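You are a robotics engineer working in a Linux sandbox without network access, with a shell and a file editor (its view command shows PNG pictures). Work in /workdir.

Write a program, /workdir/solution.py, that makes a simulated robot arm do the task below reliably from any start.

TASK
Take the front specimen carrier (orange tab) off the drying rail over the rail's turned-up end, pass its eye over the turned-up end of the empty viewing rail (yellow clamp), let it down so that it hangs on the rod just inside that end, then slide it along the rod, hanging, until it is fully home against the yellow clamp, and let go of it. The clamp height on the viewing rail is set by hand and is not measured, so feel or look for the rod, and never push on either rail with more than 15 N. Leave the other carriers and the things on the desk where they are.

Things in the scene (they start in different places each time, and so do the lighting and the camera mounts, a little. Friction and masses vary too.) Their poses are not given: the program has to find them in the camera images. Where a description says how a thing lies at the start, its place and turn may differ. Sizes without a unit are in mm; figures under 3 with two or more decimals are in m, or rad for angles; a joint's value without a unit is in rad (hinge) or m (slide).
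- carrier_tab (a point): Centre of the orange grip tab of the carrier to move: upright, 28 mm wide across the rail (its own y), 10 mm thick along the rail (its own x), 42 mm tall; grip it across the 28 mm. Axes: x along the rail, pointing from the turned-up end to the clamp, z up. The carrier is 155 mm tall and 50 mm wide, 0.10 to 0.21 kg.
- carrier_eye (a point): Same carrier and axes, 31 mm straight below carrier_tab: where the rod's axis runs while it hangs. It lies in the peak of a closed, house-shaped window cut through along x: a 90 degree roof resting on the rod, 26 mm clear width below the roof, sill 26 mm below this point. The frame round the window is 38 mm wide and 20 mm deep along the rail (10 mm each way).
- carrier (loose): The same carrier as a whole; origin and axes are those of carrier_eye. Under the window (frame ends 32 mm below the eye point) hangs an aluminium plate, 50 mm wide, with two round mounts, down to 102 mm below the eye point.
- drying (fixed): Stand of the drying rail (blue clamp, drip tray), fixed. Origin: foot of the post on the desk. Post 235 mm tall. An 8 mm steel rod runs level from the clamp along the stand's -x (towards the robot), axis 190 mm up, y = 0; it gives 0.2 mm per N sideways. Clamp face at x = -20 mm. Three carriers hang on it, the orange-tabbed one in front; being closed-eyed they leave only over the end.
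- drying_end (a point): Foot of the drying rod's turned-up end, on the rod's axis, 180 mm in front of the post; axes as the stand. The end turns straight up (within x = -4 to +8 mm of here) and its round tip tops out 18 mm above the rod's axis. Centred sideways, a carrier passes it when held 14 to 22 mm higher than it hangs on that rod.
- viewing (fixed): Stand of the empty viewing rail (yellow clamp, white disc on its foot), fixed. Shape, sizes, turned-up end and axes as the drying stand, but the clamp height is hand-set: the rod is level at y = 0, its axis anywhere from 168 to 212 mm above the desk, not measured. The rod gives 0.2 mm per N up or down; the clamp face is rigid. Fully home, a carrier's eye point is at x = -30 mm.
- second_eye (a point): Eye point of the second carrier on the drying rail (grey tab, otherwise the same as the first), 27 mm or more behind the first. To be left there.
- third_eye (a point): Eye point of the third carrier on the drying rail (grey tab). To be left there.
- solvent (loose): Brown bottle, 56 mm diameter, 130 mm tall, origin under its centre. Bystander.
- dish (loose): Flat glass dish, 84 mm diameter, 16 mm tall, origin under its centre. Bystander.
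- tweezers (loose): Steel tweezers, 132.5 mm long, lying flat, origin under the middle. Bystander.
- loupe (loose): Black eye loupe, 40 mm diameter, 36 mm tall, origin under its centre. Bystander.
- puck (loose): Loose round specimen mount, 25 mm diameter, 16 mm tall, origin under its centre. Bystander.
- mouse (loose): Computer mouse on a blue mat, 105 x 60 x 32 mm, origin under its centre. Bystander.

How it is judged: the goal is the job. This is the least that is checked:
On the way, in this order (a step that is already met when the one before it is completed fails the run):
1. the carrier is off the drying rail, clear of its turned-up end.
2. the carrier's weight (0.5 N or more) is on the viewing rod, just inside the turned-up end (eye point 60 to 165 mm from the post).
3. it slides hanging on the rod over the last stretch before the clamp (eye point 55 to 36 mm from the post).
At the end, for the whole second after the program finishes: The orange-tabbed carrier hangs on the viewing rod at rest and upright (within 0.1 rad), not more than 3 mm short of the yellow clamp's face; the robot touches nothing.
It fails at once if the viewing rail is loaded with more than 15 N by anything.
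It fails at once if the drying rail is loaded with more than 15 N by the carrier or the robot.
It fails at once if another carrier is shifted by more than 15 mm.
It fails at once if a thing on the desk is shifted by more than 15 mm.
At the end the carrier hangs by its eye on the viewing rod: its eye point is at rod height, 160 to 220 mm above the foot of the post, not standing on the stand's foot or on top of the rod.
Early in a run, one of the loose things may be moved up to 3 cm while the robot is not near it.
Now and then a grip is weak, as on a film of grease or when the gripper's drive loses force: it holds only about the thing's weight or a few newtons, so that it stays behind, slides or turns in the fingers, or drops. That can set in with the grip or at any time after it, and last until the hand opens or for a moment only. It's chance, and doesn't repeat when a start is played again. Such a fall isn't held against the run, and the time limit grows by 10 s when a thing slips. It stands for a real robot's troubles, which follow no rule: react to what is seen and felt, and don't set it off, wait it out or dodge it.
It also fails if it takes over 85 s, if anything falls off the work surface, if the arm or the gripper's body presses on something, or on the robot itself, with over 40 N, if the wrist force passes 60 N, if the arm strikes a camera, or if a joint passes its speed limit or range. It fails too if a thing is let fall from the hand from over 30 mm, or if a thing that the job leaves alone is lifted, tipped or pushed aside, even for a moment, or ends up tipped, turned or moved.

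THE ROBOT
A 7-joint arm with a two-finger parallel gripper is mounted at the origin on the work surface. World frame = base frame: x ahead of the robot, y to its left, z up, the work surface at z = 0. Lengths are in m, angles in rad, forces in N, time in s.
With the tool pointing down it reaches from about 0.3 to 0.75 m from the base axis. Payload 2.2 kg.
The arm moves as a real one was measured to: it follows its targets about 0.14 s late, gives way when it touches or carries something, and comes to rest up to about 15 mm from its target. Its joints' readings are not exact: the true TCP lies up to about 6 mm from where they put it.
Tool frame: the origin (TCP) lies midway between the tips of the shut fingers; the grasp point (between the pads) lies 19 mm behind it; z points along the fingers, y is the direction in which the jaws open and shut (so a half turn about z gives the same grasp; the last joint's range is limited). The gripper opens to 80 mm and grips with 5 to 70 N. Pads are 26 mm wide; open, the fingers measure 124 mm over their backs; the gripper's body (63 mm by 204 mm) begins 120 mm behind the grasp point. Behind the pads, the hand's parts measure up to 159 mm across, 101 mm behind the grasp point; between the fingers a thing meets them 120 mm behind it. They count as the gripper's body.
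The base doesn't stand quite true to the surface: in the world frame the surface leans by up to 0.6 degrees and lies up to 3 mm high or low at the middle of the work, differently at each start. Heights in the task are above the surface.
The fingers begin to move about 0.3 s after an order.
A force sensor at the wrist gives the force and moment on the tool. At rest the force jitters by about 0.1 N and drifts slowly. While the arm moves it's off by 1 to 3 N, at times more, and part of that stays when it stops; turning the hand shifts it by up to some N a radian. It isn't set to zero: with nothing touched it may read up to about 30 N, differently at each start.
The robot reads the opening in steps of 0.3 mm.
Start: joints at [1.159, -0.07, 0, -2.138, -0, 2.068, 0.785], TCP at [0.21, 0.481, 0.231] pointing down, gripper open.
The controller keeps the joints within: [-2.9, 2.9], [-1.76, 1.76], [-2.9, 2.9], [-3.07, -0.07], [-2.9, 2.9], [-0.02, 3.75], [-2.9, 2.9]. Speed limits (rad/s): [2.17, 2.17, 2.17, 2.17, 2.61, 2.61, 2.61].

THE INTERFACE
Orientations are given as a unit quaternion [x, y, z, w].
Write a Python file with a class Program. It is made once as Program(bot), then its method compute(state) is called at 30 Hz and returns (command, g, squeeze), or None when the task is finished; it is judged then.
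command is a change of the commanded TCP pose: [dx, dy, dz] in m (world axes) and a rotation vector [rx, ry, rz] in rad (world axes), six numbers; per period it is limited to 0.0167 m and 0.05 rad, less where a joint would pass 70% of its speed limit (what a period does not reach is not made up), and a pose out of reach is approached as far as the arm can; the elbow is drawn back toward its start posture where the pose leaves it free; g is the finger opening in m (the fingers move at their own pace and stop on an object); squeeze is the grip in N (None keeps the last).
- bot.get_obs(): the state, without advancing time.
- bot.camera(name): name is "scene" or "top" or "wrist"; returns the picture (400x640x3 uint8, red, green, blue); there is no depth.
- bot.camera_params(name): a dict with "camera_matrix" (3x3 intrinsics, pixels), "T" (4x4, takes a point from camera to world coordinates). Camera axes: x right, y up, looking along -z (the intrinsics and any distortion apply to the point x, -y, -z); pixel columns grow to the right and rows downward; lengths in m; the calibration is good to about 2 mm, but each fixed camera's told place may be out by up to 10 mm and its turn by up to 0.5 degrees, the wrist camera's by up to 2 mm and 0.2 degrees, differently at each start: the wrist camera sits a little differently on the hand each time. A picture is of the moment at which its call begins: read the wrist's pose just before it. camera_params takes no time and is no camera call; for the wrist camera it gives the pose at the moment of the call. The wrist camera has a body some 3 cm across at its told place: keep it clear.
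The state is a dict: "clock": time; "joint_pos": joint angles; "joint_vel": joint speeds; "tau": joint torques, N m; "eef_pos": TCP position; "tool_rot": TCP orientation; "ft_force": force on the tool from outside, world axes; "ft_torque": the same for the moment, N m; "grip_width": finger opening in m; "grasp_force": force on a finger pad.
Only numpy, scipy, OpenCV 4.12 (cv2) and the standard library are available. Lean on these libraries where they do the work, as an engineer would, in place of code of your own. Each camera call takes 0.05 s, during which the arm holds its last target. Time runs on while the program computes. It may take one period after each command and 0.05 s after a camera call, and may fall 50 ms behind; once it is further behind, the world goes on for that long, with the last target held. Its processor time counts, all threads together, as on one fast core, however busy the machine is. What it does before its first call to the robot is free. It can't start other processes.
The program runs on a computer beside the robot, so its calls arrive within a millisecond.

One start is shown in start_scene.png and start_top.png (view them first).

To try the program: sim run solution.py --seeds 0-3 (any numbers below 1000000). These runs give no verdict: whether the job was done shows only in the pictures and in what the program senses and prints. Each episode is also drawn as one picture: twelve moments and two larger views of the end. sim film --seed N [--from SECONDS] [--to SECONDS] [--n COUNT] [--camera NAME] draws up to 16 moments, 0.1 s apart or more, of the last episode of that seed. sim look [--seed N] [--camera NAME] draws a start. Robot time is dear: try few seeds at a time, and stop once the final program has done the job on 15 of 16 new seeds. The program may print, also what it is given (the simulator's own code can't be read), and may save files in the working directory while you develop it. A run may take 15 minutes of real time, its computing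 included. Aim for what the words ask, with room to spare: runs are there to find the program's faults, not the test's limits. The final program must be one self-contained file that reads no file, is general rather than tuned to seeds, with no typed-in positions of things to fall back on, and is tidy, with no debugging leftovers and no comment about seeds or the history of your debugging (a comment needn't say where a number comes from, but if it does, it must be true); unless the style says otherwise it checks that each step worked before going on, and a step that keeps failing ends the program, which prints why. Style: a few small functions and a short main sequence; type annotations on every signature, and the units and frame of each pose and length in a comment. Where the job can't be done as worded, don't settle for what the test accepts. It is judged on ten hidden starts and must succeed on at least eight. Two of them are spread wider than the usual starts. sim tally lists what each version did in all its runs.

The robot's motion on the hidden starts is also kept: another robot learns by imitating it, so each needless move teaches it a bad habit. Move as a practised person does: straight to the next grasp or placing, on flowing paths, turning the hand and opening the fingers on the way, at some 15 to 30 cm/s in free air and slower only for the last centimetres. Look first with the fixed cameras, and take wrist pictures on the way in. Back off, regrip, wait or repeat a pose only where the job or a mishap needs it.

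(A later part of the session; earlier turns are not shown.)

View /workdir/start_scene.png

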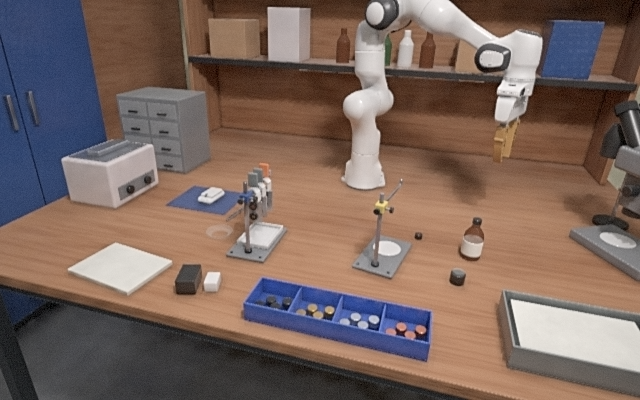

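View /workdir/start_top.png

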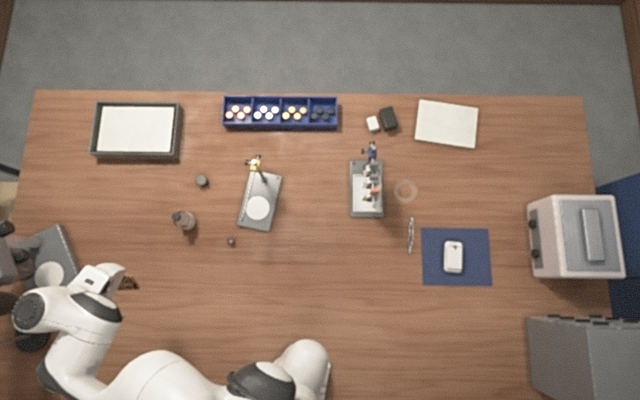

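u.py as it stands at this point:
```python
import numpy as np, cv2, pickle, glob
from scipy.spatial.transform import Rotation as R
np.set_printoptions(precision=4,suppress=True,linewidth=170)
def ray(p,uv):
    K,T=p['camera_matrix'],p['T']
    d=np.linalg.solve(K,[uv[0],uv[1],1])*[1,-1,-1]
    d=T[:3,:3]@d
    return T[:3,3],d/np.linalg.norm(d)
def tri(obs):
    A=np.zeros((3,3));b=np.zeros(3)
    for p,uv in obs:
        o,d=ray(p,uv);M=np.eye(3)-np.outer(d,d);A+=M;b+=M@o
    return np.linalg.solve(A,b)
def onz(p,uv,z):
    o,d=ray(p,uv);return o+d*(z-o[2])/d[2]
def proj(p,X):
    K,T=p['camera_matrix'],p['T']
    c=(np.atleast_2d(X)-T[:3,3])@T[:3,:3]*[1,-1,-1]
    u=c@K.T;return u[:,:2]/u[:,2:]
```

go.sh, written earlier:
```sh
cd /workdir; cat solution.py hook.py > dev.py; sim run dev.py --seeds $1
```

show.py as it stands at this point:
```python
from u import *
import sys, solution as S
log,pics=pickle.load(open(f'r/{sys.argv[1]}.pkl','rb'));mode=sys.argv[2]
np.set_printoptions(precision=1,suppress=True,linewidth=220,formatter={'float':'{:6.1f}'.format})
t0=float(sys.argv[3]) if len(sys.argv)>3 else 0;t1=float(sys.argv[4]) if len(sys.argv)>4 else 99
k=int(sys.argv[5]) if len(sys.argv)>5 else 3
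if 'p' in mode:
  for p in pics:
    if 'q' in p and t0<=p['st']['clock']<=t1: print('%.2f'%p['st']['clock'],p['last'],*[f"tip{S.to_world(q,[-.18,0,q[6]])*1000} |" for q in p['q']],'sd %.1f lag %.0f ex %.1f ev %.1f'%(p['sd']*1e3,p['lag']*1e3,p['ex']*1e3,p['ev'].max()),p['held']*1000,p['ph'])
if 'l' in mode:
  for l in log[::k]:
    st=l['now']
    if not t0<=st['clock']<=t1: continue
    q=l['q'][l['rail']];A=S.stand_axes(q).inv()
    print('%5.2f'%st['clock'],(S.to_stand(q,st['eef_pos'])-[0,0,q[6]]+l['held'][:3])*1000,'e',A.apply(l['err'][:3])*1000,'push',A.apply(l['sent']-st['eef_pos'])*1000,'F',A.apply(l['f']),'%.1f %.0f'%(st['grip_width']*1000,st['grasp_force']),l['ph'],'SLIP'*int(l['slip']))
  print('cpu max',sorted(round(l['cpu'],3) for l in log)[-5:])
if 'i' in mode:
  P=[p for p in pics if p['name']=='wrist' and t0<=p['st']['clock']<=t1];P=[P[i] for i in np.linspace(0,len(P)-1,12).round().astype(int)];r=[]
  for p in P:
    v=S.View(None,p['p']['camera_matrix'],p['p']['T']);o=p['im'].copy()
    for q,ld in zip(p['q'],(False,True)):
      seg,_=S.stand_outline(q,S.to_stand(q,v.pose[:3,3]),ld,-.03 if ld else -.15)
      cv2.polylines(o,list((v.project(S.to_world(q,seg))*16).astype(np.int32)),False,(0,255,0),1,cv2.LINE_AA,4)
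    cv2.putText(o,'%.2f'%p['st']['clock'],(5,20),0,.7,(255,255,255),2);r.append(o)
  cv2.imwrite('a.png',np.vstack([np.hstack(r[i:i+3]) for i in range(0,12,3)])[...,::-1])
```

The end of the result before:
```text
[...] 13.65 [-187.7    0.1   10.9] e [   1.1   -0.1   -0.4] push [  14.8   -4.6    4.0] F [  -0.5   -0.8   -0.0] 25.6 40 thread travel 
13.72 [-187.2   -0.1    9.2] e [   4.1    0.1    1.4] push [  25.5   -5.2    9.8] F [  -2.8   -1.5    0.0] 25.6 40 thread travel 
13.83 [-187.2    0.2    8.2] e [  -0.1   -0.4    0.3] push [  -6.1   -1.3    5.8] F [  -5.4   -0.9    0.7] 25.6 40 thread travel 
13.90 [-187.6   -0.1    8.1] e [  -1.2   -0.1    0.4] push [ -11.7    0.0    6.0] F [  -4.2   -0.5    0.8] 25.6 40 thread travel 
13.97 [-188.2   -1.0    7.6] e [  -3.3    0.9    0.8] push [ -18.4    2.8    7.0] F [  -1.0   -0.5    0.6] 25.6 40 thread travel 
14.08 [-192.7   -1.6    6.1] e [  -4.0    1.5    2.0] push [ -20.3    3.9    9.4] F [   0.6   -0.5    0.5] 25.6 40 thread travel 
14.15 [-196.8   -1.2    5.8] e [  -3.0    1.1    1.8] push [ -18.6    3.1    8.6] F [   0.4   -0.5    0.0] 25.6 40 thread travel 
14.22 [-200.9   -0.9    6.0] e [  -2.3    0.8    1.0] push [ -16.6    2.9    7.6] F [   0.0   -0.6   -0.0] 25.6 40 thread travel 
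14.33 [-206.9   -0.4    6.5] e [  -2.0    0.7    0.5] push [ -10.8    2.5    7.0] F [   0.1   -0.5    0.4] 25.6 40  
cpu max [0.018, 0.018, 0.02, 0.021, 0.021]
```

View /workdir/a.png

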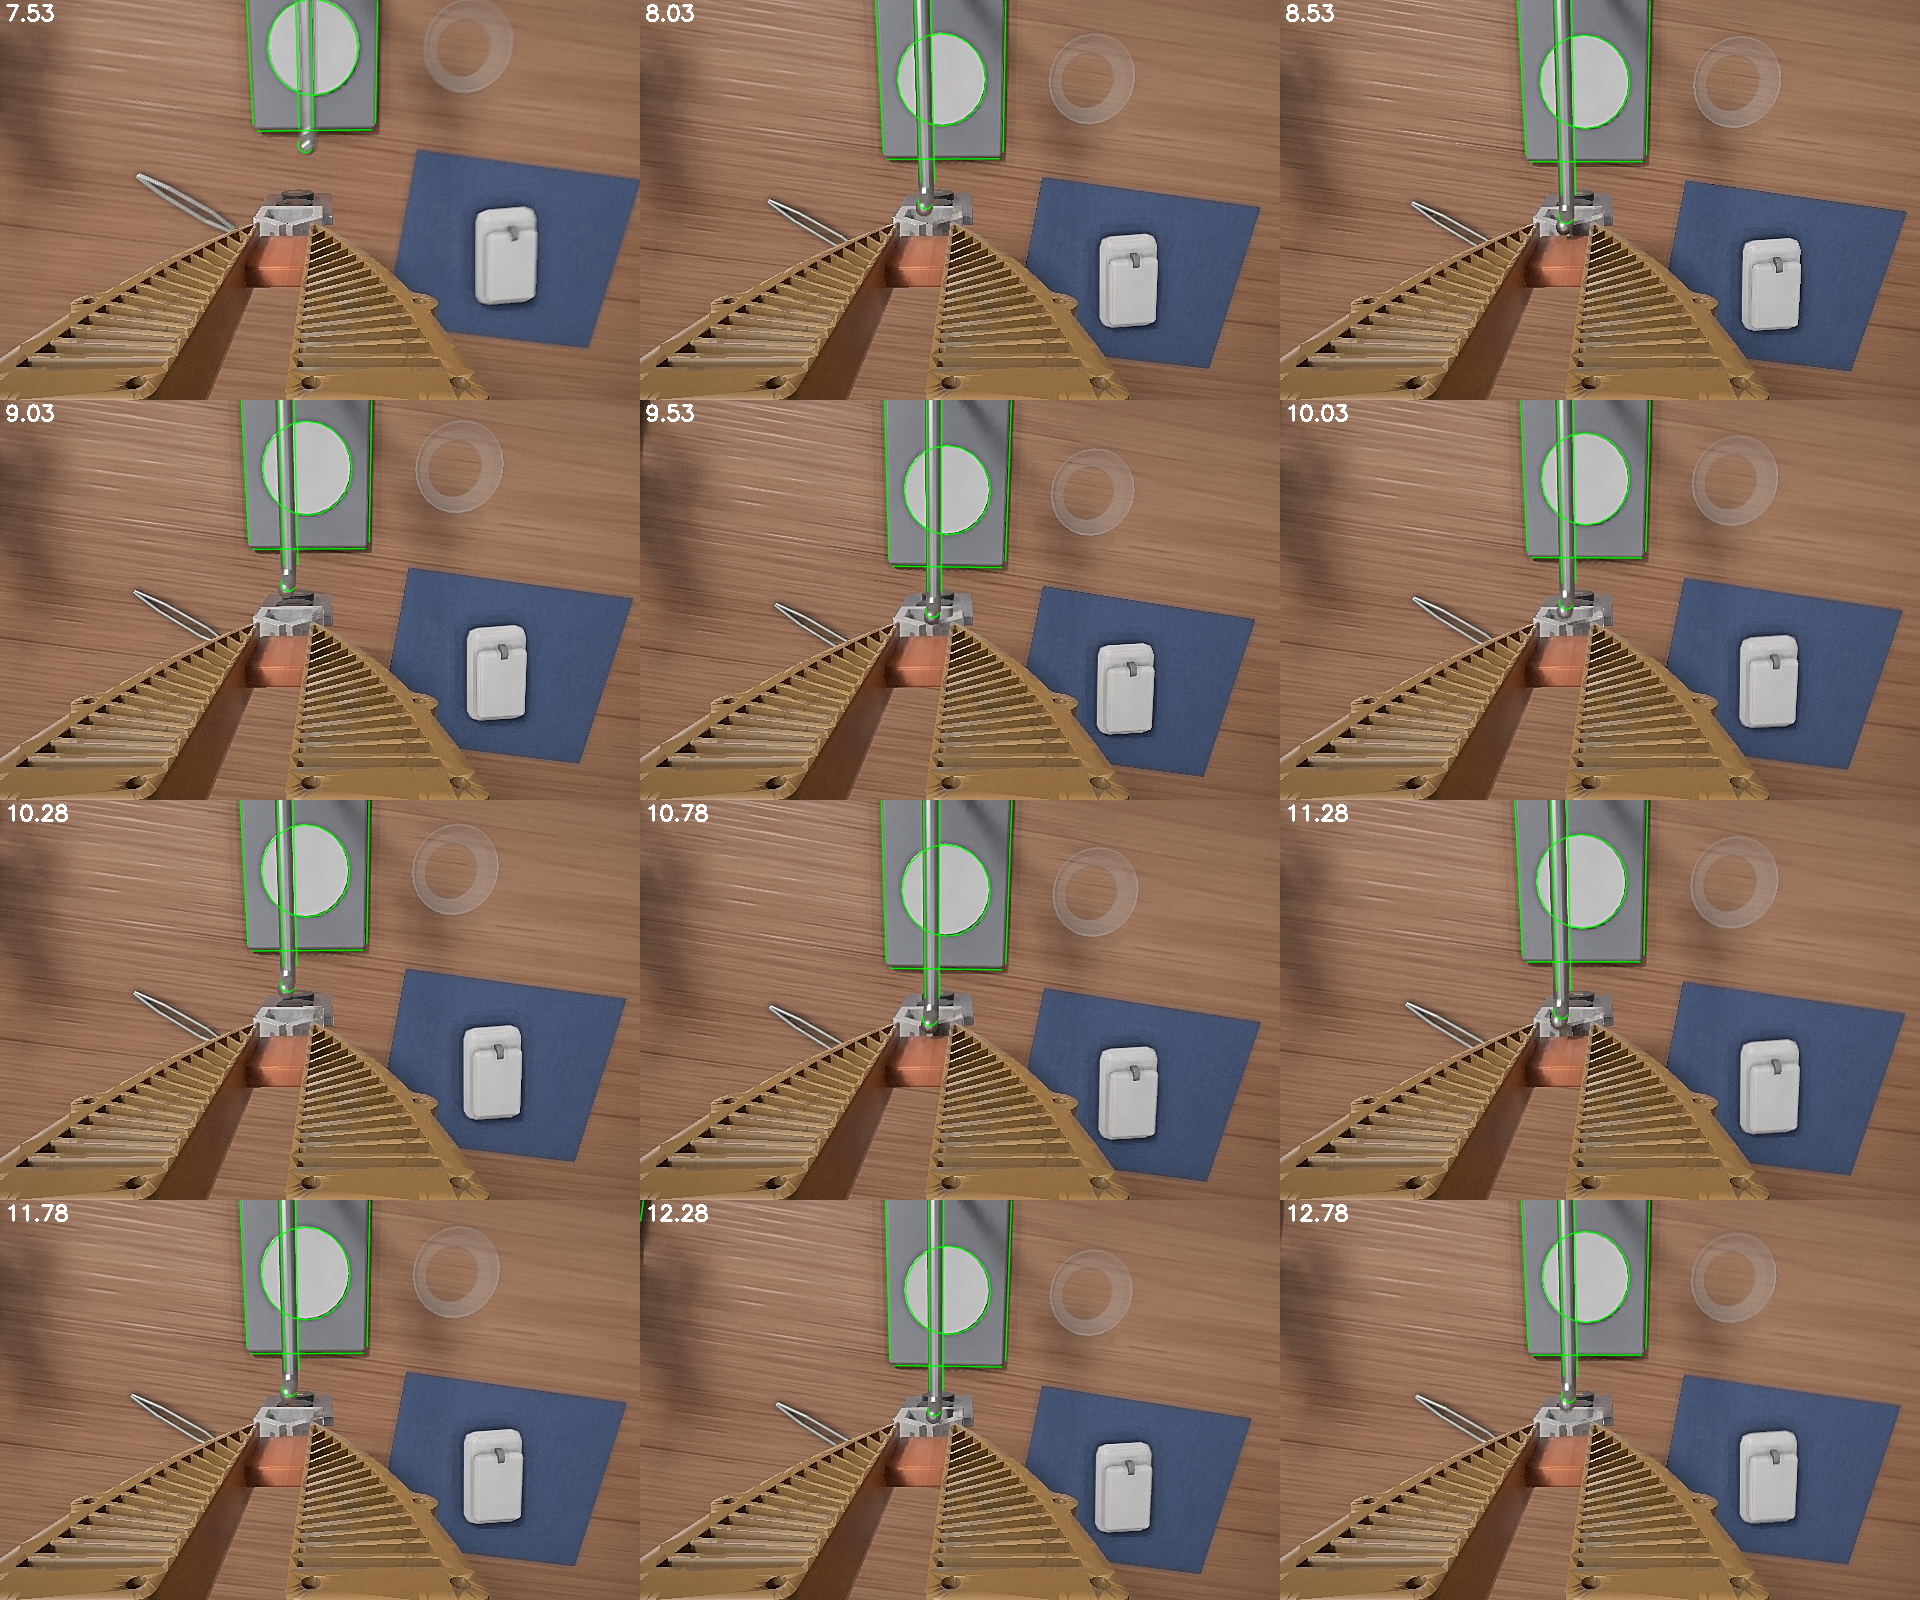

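```bash
cd /workdir; sh go.sh 47; python3 show.py 373031 p 0 9 | cut -c1-170; python3 show.py 373031 l 7.5 10 2 | cut -c1-150
```

```text
seed 47: ran (15.62 s, 0.1 s of it while the program computed)
  peaks (forces smoothed over 0.04 s; joint_speed as a share of its limit): {'wrist_N': 8.61, 'joint_speed': 0.26}
  printed:
    The carrier touched the viewing rod's end; trying again.
    The carrier touched the viewing rod's end; trying again.
    The carrier touched the viewing rod's end; trying again.
    The carrier touched the viewing rod's end; trying again.
    The carrier touched the viewing rod's end; trying again.
    Stopped: the eye does not pass over the viewing rod's end
    LOG 373031 lag 10 held [  1.   -0.2 -14.9   2.2] home [-207.    -1.     4.6] slip None eye_x -146.0
    exit y 0.4..1.3 z 17.0..19.0 F 0.9 fz>-0.6 | thread y -3.0..4.3 z 5.7..29.2 F 7.1 fz>-0.7 | slide -
seed 47 drawn, picture: /workdir/pics/film_71_47.png
1 run
0.15 [0, 0] tip[ 464.2   99.7  190.0] | tip[ 476.2 -295.7  190.0] | sd 12.0 lag 8 ex -148.0 ev 1.3 [   0.0    0.0    0.0    0.0] fly_in travel
0.40 [0, 0] tip[ 464.2   99.7  190.0] | tip[ 476.2 -295.7  190.0] | sd 12.0 lag 8 ex -148.0 ev 1.3 [   0.0    0.0    0.0    0.0] fly_in travel
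0.65 [0, 0] tip[ 464.2   99.7  190.0] | tip[ 476.2 -295.7  190.0] | sd 12.0 lag 8 ex -148.0 ev 1.3 [   0.0    0.0    0.0    0.0] fly_in travel
0.90 [0, 0] tip[ 464.2   99.7  190.0] | tip[ 476.2 -295.7  190.0] | sd 12.0 lag 8 ex -148.0 ev 1.3 [   0.0    0.0    0.0    0.0] fly_in travel
1.15 [0, 0] tip[ 464.2   99.7  190.0] | tip[ 476.2 -295.7  190.0] | sd 12.0 lag 8 ex -148.0 ev 1.3 [   0.0    0.0    0.0    0.0] fly_in travel
1.40 [1, 0] tip[ 454.5   83.9  188.6] | tip[ 468.2 -309.4  188.9] | sd 12.0 lag 16 ex -148.0 ev 0.9 [   0.0    0.0    0.0    0.0] fly_in travel
1.65 [2, 0] tip[ 455.0   83.2  188.1] | tip[ 468.4 -310.3  188.5] | sd 12.0 lag 15 ex -146.0 ev 1.3 [   0.0    0.0    0.0    0.0] fly_in travel
1.90 [3, 0] tip[ 455.3   82.0  188.6] | tip[ 468.5 -311.5  188.9] | sd 12.0 lag 13 ex -146.0 ev 1.6 [   0.0    0.0    0.0    0.0] fly_in travel
2.15 [4, 0] tip[ 455.9   82.6  190.4] | tip[ 468.1 -311.9  190.3] | sd 12.0 lag 9 ex -146.0 ev 2.2 [   0.0    0.0    0.0    0.0] fly_in travel
2.40 [5, 1] tip[ 456.4   82.8  190.3] | tip[ 464.3 -310.8  190.4] | sd 12.0 lag 8 ex -145.5 ev 2.7 [   0.0    0.0    0.0    0.0] fly_in travel
2.65 [6, 2] tip[ 456.5   83.0  189.5] | tip[ 464.6 -310.9  190.0] | sd 12.0 lag 9 ex -146.0 ev 3.7 [   0.0    0.0    0.0    0.0] grip travel
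2.90 [7, 2] tip[ 456.7   83.3  189.0] | tip[ 464.7 -310.8  189.8] | sd 12.0 lag 9 ex -146.0 ev 4.5 [   0.0    0.0    0.0    0.0] grip travel
3.15 [8, 2] tip[ 456.8   83.5  188.4] | tip[ 464.8 -310.7  189.5] | sd 12.0 lag 9 ex -146.0 ev 5.1 [   0.0    0.0    0.0    0.0] grip travel
3.40 [9, 2] tip[ 456.9   83.7  188.3] | tip[ 464.9 -310.6  189.4] | sd 12.0 lag 9 ex -146.0 ev 5.7 [   0.0    0.0    0.0    0.0] grip hold
3.65 [10, 2] tip[ 456.9   83.7  188.3] | tip[ 464.9 -310.6  189.4] | sd 12.0 lag 9 ex -146.0 ev 6.1 [   0.0    0.0    0.0    0.0] grip hold
3.90 [10, 2] tip[ 456.9   83.7  188.3] | tip[ 464.9 -310.6  189.4] | sd 12.0 lag 9 ex -146.0 ev 6.1 [   0.0    0.0    0.0    0.0] grip hold
4.02 [10, 2] tip[ 456.9   83.7  188.3] | tip[ 464.9 -310.6  189.4] | sd 12.0 lag 9 ex -146.0 ev 6.1 [   1.0   -0.2  -14.9    2.2] take_off travel
4.27 [10, 2] tip[ 456.9   83.7  188.3] | tip[ 464.9 -310.6  189.4] | sd 12.0 lag 9 ex -146.0 ev 6.1 [   1.0   -0.2  -14.9    2.2] take_off travel
4.52 [10, 2] tip[ 456.9   83.7  188.3] | tip[ 464.9 -310.6  189.4] | sd 12.0 lag 9 ex -146.0 ev 6.1 [   1.0   -0.2  -14.9    2.2] take_off travel
4.77 [10, 2] tip[ 456.9   83.7  188.3] | tip[ 464.9 -310.6  189.4] | sd 12.0 lag 9 ex -146.0 ev 6.1 [   1.0   -0.2  -14.9    2.2] take_off travel
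5.02 [10, 2] tip[ 456.9   83.7  188.3] | tip[ 464.9 -310.6  189.4] | sd 12.0 lag 9 ex -146.0 ev 6.1 [   1.0   -0.2  -14.9    2.2] take_off travel
5.27 [10, 2] tip[ 456.9   83.7  188.3] | tip[ 464.9 -310.6  189.4] | sd 12.0 lag 9 ex -146.0 ev 6.1 [   1.0   -0.2  -14.9    2.2] carry_over travel
5.52 [10, 2] tip[ 456.9   83.7  188.3] | tip[ 464.9 -310.6  189.4] | sd 12.0 lag 9 ex -146.0 ev 6.1 [   1.0   -0.2  -14.9    2.2] carry_over travel
5.77 [10, 2] tip[ 456.9   83.7  188.3] | tip[ 464.9 -310.6  189.4] | sd 12.0 lag 9 ex -146.0 ev 6.1 [   1.0   -0.2  -14.9    2.2] carry_over travel
6.02 [10, 3] tip[ 457.0   84.2  187.8] | tip[ 464.9 -309.8  188.5] | sd 12.0 lag 8 ex -146.0 ev 6.1 [   1.0   -0.2  -14.9    2.2] carry_over travel
6.27 [10, 4] tip[ 457.1   84.2  188.0] | tip[ 465.1 -309.3  189.2] | sd 12.0 lag 8 ex -146.0 ev 6.1 [   1.0   -0.2  -14.9    2.2] carry_over travel
6.52 [10, 5] tip[ 457.1   84.4  188.2] | tip[ 465.0 -308.7  178.1] | sd 2.1 lag 8 ex -146.0 ev 6.1 [   1.0   -0.2  -14.9    2.2] carry_over travel
6.77 [10, 6] tip[ 457.1   84.4  188.6] | tip[ 465.0 -308.2  179.0] | sd 2.0 lag 8 ex -146.0 ev 6.1 [   1.0   -0.2  -14.9    2.2] carry_over travel
7.02 [10, 7] tip[ 457.6   84.8  189.1] | tip[ 465.7 -306.9  180.3] | sd 1.9 lag 9 ex -146.0 ev 6.1 [   1.0   -0.2  -14.9    2.2] carry_over travel
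7.27 [10, 8] tip[ 457.7   85.0  189.2] | tip[ 465.8 -306.3  181.7] | sd 1.6 lag 8 ex -146.0 ev 6.1 [   1.0   -0.2  -14.9    2.2] carry_over travel
7.52 [10, 9] tip[ 457.4   83.9  189.2] | tip[ 465.6 -308.3  179.5] | sd 1.1 lag 8 ex -146.0 ev 6.1 [   1.0   -0.2  -14.9    2.2] carry_over travel
7.77 [10, 10] tip[ 457.5   84.5  188.9] | tip[ 465.7 -307.5  179.4] | sd 1.0 lag 9 ex -146.0 ev 6.1 [   1.0   -0.2  -14.9    2.2] thread travel
8.02 [10, 11] tip[ 457.6   85.0  188.8] | tip[ 465.7 -306.9  179.8] | sd 1.0 lag 9 ex -146.0 ev 6.1 [   1.0   -0.2  -14.9    2.2] thread travel
8.27 [10, 12] tip[ 457.7   85.1  188.6] | tip[ 465.8 -306.8  179.7] | sd 1.0 lag 9 ex -146.0 ev 6.1 [   1.0   -0.2  -14.9    2.2] thread travel
8.52 [10, 13] tip[ 457.6   85.2  188.4] | tip[ 465.6 -306.6  179.7] | sd 0.9 lag 9 ex -146.0 ev 6.1 [   1.0   -0.2  -14.9    2.2] thread travel
8.77 [10, 14] tip[ 457.6   85.5  188.4] | tip[ 465.5 -306.2  179.9] | sd 0.9 lag 9 ex -146.0 ev 6.1 [   1.0   -0.2  -14.9    2.2] thread travel
 7.57 [-224.4    6.1   21.4] e [   2.3    1.0   -0.9] push [  20.6   -8.9    1.1] F [   0.3   -0.5   -0.7] 25.6 40 carry_over travel 
 7.63 [-218.7    2.5   20.9] e [   1.0    1.6   -0.6] push [  16.6   -5.2    1.9] F [   0.3   -0.6   -0.2] 25.6 40 thread travel 
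 7.70 [-213.3    1.7   19.6] e [  -0.1    0.7    0.2] push [  13.6   -6.7    4.5] F [   0.4   -0.6   -0.0] 25.6 40 thread travel 
 7.82 [-205.6    0.8   17.8] e [  -1.5   -0.6    1.4] push [   6.0   -7.2    7.3] F [   0.5   -0.2   -0.4] 25.6 40 thread travel 
 7.88 [-202.9   -0.1   17.6] e [  -1.7   -0.1    1.4] push [   7.7   -4.6    7.3] F [  -0.0    0.1   -0.1] 25.6 40 thread travel 
 7.95 [-201.4   -0.9   17.8] e [  -0.6    0.6    1.0] push [  11.5   -3.1    6.9] F [  -0.2   -0.1   -0.2] 25.6 40 thread travel 
 8.07 [-197.6   -1.2   18.5] e [   0.5    0.3   -0.1] push [  13.8   -4.3    4.4] F [  -0.6   -0.2   -0.0] 25.6 40 thread travel 
 8.13 [-194.6   -0.7   19.1] e [   0.5   -0.1   -0.7] push [  14.2   -5.2    3.3] F [  -0.6   -0.2    0.2] 25.6 40 thread travel 
 8.20 [-191.2   -0.4   19.2] e [   0.6   -0.4   -0.9] push [  14.3   -5.5    3.2] F [  -0.8   -0.1    0.1] 25.6 40 thread travel 
 8.32 [-188.1   -1.3   17.7] e [   3.1    0.6    0.7] push [  22.4   -2.5    7.8] F [  -2.1   -0.3    0.1] 25.6 40 thread travel 
 8.38 [-187.9   -1.6   16.3] e [   0.0    0.0    0.0] push [  11.6   -0.9    7.8] F [  -4.6   -0.4    0.3] 25.6 40 thread travel 
 8.45 [-188.2   -1.3   16.3] e [   0.0   -0.3    0.1] push [  -4.1   -0.9    5.6] F [  -6.1   -0.3    1.1] 25.6 40 thread travel 
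 8.57 [-189.5   -2.0   15.6] e [  -1.0    0.4    0.7] push [ -11.0    1.9    7.4] F [  -3.4   -0.1    0.9] 25.6 40 thread travel 
 8.63 [-190.8   -2.8   15.0] e [  -2.1    1.3    1.3] push [ -15.5    4.8    8.4] F [  -0.1   -0.1    0.1] 25.6 40 thread travel 
 8.70 [-193.1   -3.1   14.1] e [  -3.1    1.9    1.8] push [ -17.7    6.0    9.5] F [   0.2   -0.3    0.1] 25.6 40 thread travel 
 8.82 [-199.8   -2.4   12.9] e [  -1.9    1.2    1.8] push [ -15.2    4.8    9.3] F [   0.1   -0.2    0.0] 25.6 40 thread travel 
 8.88 [-203.8   -1.5   13.1] e [  -0.9    0.6    0.9] push [ -10.4    3.4    8.3] F [  -0.0    0.0   -0.1] 25.6 40 thread travel 
 8.95 [-206.8   -0.5   13.5] e [  -0.3   -0.0    0.1] push [  -4.7    1.9    9.9] F [  -0.4   -0.1   -0.1] 25.6 40 thread travel 
 9.07 [-209.5    1.3   15.0] e [   0.8   -1.4   -0.2] push [   2.8   -2.2   13.3] F [  -0.9   -0.0   -0.2] 25.6 40 thread travel 
 9.13 [-208.4    2.0   16.3] e [   0.9   -2.1    0.1] push [   4.0   -4.1   15.7] F [  -0.8   -0.0    0.2] 25.6 40 thread travel 
 9.20 [-206.7    3.0   17.4] e [   1.1   -3.0    1.3] push [   5.4   -7.1   16.4] F [   0.0    0.0    0.0] 25.6 40 thread travel 
 9.32 [-202.1    3.7   20.8] e [   0.3   -3.1    0.3] push [   5.5   -8.1    9.9] F [  -0.0    0.1   -0.4] 25.6 40 thread travel 
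 9.38 [-199.7    3.3   23.1] e [   0.6   -2.7   -1.3] push [   8.2   -8.0    5.0] F [   0.2    0.2   -0.3] 25.6 40 thread travel 
 9.45 [-197.7    3.2   24.5] e [   2.0   -2.7   -2.5] push [  12.2   -9.4    2.4] F [   0.3    0.2   -0.0] 25.6 40 thread travel 
 9.57 [-193.0    3.2   24.7] e [   3.0   -2.4   -2.7] push [  14.7  -10.1    1.3] F [  -0.6   -0.0    0.5] 25.6 40 thread travel 
 9.63 [-192.3    3.4   23.2] e [   4.4   -2.2   -0.9] push [  21.2  -10.5    6.2] F [  -2.5    0.4    0.3] 25.6 40 thread travel 
 9.70 [-191.7    3.2   21.7] e [   0.0    0.0    0.0] push [   7.5   -3.8    6.7] F [  -4.6    0.9   -0.0] 25.6 40 thread travel 
 9.82 [-192.1    3.6   19.1] e [  -0.5   -0.6    2.4] push [  -7.8   -3.0   12.6] F [  -4.2    0.7   -0.3] 25.6 40 thread travel 
 9.88 [-192.2    3.5   19.2] e [  -2.1   -0.8    2.1] push [ -15.0   -3.5   10.4] F [  -1.5    0.5   -0.5] 25.6 40 thread travel 
 9.95 [-193.3    2.2   19.8] e [  -3.9   -0.0    1.1] push [ -19.7   -1.1    9.1] F [   0.3    0.4   -0.3] 25.6 40 thread travel 
cpu max [0.019, 0.019, 0.021, 0.022, 0.022]
```

```bash
cd /workdir; python3 show.py 373031 l 10 15 2 | cut -c1-130; cat > z.py <<'E'
from u import *
import sys, solution as S
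log,pics=pickle.load(open(f'r/{sys.argv[1]}.pkl','rb'))
T=[float(t) for t in sys.argv[2:]];r=[]
for t in T:
    p=min([p for p in pics if 'q' in p],key=lambda p:abs(p['st']['clock']-t))
    v=S.View(None,p['p']['camera_matrix'],p['p']['T']);K=4;x0,y0=230,110
    raw=cv2.resize(p['im'][y0:y0+190,x0:x0+160],None,fx=K,fy=K,interpolation=cv2.INTER_CUBIC);o=raw.copy()
    def dr(P,c): cv2.polylines(o,list((((v.project(P)-[x0,y0]+.5)*K-.5)*16).astype(np.int32)),False,c,1,cv2.LINE_AA,4)
    q=p['q'][1];seg,_=S.stand_outline(q,S.to_stand(q,v.pose[:3,3]),True,-.03);dr(S.to_world(q,seg),(0,255,0))
    st=p['st'];R=S.Rotation.from_quat(st['tool_rot'])*S.HAND_DOWN.inv()
    dr((S.carrier_outline()[0]+p['held'][:3])@R.as_matrix().T+st['eef_pos'],(255,0,255))
    cv2.putText(o,'%.2f'%st['clock'],(5,20),0,.7,(255,255,255),2);r.append(np.vstack([raw,o]))
cv2.imwrite('a.png',np.hstack(r)[...,::-1])
E
python3 z.py 373031 7.77 8.27 11.0
```

View /workdir/a.png

```text
10.07 [-198.8   -0.6   20.0] e [  -3.3    1.7    0.4] push [ -18.5    3.1    8.6] F [   0.7    0.0   -0.2] 25.6 40 thread travel 
10.13 [-203.2   -1.1   19.9] e [  -1.8    1.7    0.2] push [ -10.6    3.3    7.7] F [   0.3   -0.1   -0.2] 25.6 40 thread travel 
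10.20 [-206.6   -0.8   20.1] e [  -0.4    1.0   -0.3] push [  -2.8    2.0    4.3] F [  -0.2   -0.2   -0.3] 25.6 40 thread travel 
10.32 [-206.8    0.4   19.7] e [   0.3   -0.6   -1.8] push [   0.9   -1.0   -0.5] F [  -0.3   -0.3   -0.2] 25.6 40 thread travel 
10.38 [-205.2    1.5   18.8] e [   0.3   -1.7   -2.2] push [   3.3   -3.9    0.1] F [   0.1    0.1    0.1] 25.6 40 thread travel 
10.45 [-203.4    2.7   18.1] e [   1.2   -2.8   -2.5] push [   6.8   -7.1   -0.1] F [   0.2    0.3    0.1] 25.6 40 thread travel 
10.57 [-199.8    4.0   16.4] e [   2.7   -3.8   -1.8] push [  11.7  -10.6    1.8] F [   0.3    0.3    0.3] 25.6 40 thread travel 
10.63 [-198.0    4.3   15.1] e [   3.4   -3.6   -0.6] push [  15.0  -11.1    4.8] F [   0.2    0.2    0.3] 25.6 40 thread travel 
10.70 [-195.2    3.8   14.5] e [   3.9   -3.1   -0.1] push [  17.0  -11.1    4.6] F [  -0.2    0.5    0.0] 25.6 40 thread travel 
10.82 [-188.7    2.4   14.3] e [   3.7   -1.7   -0.3] push [  17.6   -8.8    4.2] F [  -1.7    0.7    0.3] 25.6 40 thread travel 
10.88 [-188.8    2.1   12.7] e [   0.0    0.0    0.0] push [   8.3   -3.7    6.1] F [  -4.3    0.9    1.0] 25.6 40 thread travel 
10.95 [-189.0    1.5   11.9] e [  -0.1    0.6    0.8] push [  -4.5    1.2    7.1] F [  -5.7    0.9    1.4] 25.6 40 thread travel 
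11.07 [-189.5    1.3   11.0] e [  -2.0    0.2    1.6] push [ -14.0   -0.3    8.5] F [  -3.3    0.3    0.7] 25.6 40 thread travel 
11.13 [-189.8    1.0   10.9] e [  -4.2    0.3    1.5] push [ -21.6    0.5    8.4] F [   0.1    0.4    0.1] 25.6 40 thread travel 
11.20 [-191.6    0.1   10.6] e [  -4.8    0.8    1.3] push [ -22.7    2.2    8.2] F [   1.1    0.7    0.2] 25.6 40 thread travel 
11.32 [-199.2   -1.3    9.6] e [  -3.3    1.6    1.4] push [ -20.0    4.6    8.8] F [   1.0    0.4   -0.1] 25.6 40 thread travel 
11.38 [-203.8   -1.2    9.7] e [  -1.6    1.3    0.8] push [ -12.4    4.1    9.3] F [   0.5    0.1   -0.1] 25.6 40 thread travel 
11.45 [-207.0   -0.6   10.1] e [  -0.4    0.6    0.3] push [  -7.1    2.5   12.2] F [   0.0    0.2   -0.2] 25.6 40 thread travel 
11.57 [-208.0    0.6   12.4] e [  -0.3   -0.8   -0.0] push [  -5.1   -0.2   15.0] F [  -0.1    0.1   -0.2] 25.6 40 thread travel 
11.63 [-206.8    1.3   14.1] e [  -0.7   -1.5    0.5] push [  -5.4   -2.0   18.2] F [   0.1    0.0   -0.2] 25.6 40 thread travel 
11.70 [-205.6    1.8   15.8] e [  -0.5   -2.0    1.7] push [  -4.9   -3.4   21.4] F [   0.4    0.0   -0.3] 25.6 40 thread travel 
11.82 [-203.7    2.5   20.8] e [  -0.2   -2.0    1.7] push [  -5.9   -4.6   17.2] F [   0.4    0.1   -0.4] 25.6 40 thread travel 
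11.88 [-202.6    2.1   24.3] e [  -0.2   -1.7    0.2] push [  -2.8   -4.0   10.8] F [  -0.0    0.1    0.1] 25.6 40 thread travel 
11.95 [-201.4    1.5   26.6] e [   0.4   -1.1   -1.1] push [   0.7   -3.2    7.6] F [  -0.2    0.1    0.6] 25.6 40 thread travel 
12.07 [-198.9    2.2   28.2] e [   2.1   -1.9   -2.1] push [   7.1   -6.9    4.3] F [  -0.5    0.0    0.8] 25.6 40 thread travel 
12.13 [-197.0    3.1   28.8] e [   3.1   -2.8   -2.5] push [  10.6   -9.8    2.6] F [  -0.7    0.3    0.5] 25.6 40 thread travel 
12.20 [-194.0    3.2   29.2] e [   3.3   -2.7   -2.6] push [  11.3   -9.5    1.5] F [  -1.8    0.6    0.7] 25.6 40 thread travel 
12.32 [-193.4    3.7   27.2] e [   4.6   -1.8   -0.5] push [  20.8   -9.9    6.2] F [  -3.9    0.4    1.0] 25.6 40 thread travel 
12.38 [-192.8    3.6   25.9] e [  -0.3    0.1    0.6] push [  -4.0   -0.3    9.1] F [  -5.8    0.4    0.9] 25.6 40 thread travel 
12.45 [-193.0    4.0   24.6] e [  -0.8   -0.5    1.9] push [  -8.1   -3.0   11.6] F [  -4.8    0.2    0.5] 25.6 40 thread travel 
12.57 [-193.7    3.2   24.8] e [  -3.2   -0.4    1.4] push [ -17.7   -2.7    9.6] F [  -2.0    0.2    0.1] 25.6 40 thread travel 
12.63 [-194.6    1.5   25.4] e [  -4.8    0.7    0.4] push [ -23.6    0.5    8.1] F [  -0.2    0.3    0.4] 25.6 40 thread travel 
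12.70 [-197.1   -0.1   25.7] e [  -4.8    1.4    0.0] push [ -22.6    2.2    8.3] F [   0.7    0.1    0.8] 25.6 40 thread travel 
12.82 [-204.5   -1.6   25.1] e [  -2.6    1.5    0.1] push [ -13.6    3.9    8.4] F [   0.4    0.0    0.8] 25.6 40 thread travel 
12.88 [-208.2   -1.3   25.4] e [  -0.3    0.9   -0.4] push [  -5.8    2.9    3.8] F [  -0.2   -0.0    0.6] 25.6 40 thread travel 
12.95 [-209.4   -0.7   25.8] e [   0.6    0.3   -1.6] push [  -3.8    1.9   -1.9] F [  -0.6   -0.2    0.9] 25.6 40 thread travel 
13.07 [-207.5    1.0   23.4] e [  -0.5   -1.1   -2.4] push [  -5.4   -1.8   -5.7] F [  -0.6   -0.4    1.0] 25.6 40 thread travel 
13.13 [-206.7    2.5   20.9] e [   0.0   -2.5   -2.3] push [  -2.4   -5.9   -6.6] F [  -0.1   -0.2    0.7] 25.6 40 thread travel 
13.20 [-206.3    3.2   18.3] e [   1.2   -3.2   -2.7] push [  -0.7   -7.4   -6.0] F [  -0.2    0.2    0.3] 25.6 40 thread travel 
13.32 [-204.6    2.9   13.6] e [   2.1   -2.5   -1.6] push [   5.8   -6.5   -0.2] F [  -0.1   -0.2    0.1] 25.6 40 thread travel 
13.38 [-203.3    2.8   11.0] e [   3.1   -2.3    0.1] push [  10.8   -7.7    5.1] F [  -0.1   -0.4    0.3] 25.6 40 thread travel 
13.45 [-201.3    3.2    9.5] e [   4.0   -2.7    1.2] push [  13.5   -9.6    6.9] F [  -0.2   -0.3   -0.0] 25.6 40 thread travel 
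13.57 [-193.8    2.3   10.1] e [   2.2   -1.8    0.1] push [   9.5   -7.9    3.6] F [  -0.3   -0.1   -0.2] 25.6 40 thread travel 
13.63 [-189.4    1.1   10.8] e [   0.9   -0.7   -0.6] push [   8.3   -5.7    2.4] F [  -0.0   -0.5    0.5] 25.6 40 thread travel 
13.70 [-189.2    1.2    9.9] e [   4.3   -0.8    0.3] push [  20.4   -7.3    6.1] F [  -2.2   -0.8    1.1] 25.6 40 thread travel 
13.82 [-189.3    1.3    8.7] e [   0.0    0.0    0.0] push [   5.1   -2.9    5.5] F [  -5.9   -0.2    1.0] 25.6 40 thread travel 
13.88 [-189.8    1.2    8.3] e [  -0.7    0.1    0.4] push [  -9.3   -0.2    5.4] F [  -6.8   -0.1    1.4] 25.6 40 thread travel 
13.95 [-190.3    0.9    7.6] e [  -2.5    0.2    1.0] push [ -16.1    0.1    6.6] F [  -3.2   -0.2    1.1] 25.6 40 thread travel 
14.07 [-192.2   -0.8    6.1] e [  -4.5    1.1    1.8] push [ -22.7    3.1    8.2] F [   0.4   -0.2    0.4] 25.6 40 thread travel 
14.13 [-195.5   -1.2    5.4] e [  -4.4    1.4    2.0] push [ -22.8    3.8    8.3] F [   0.9   -0.4    0.2] 25.6 40 thread travel 
14.20 [-199.6   -1.3    5.0] e [  -4.3    1.4    1.8] push [ -21.3    4.3    8.5] F [   0.7   -0.7    0.0] 25.6 40 thread travel 
14.32 [-206.9   -1.1    4.6] e [  -3.5    1.3    1.5] push [ -12.4    3.1    8.0] F [   0.3   -0.8    0.1] 25.6 40  
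cpu max [0.019, 0.019, 0.021, 0.022, 0.022]
```

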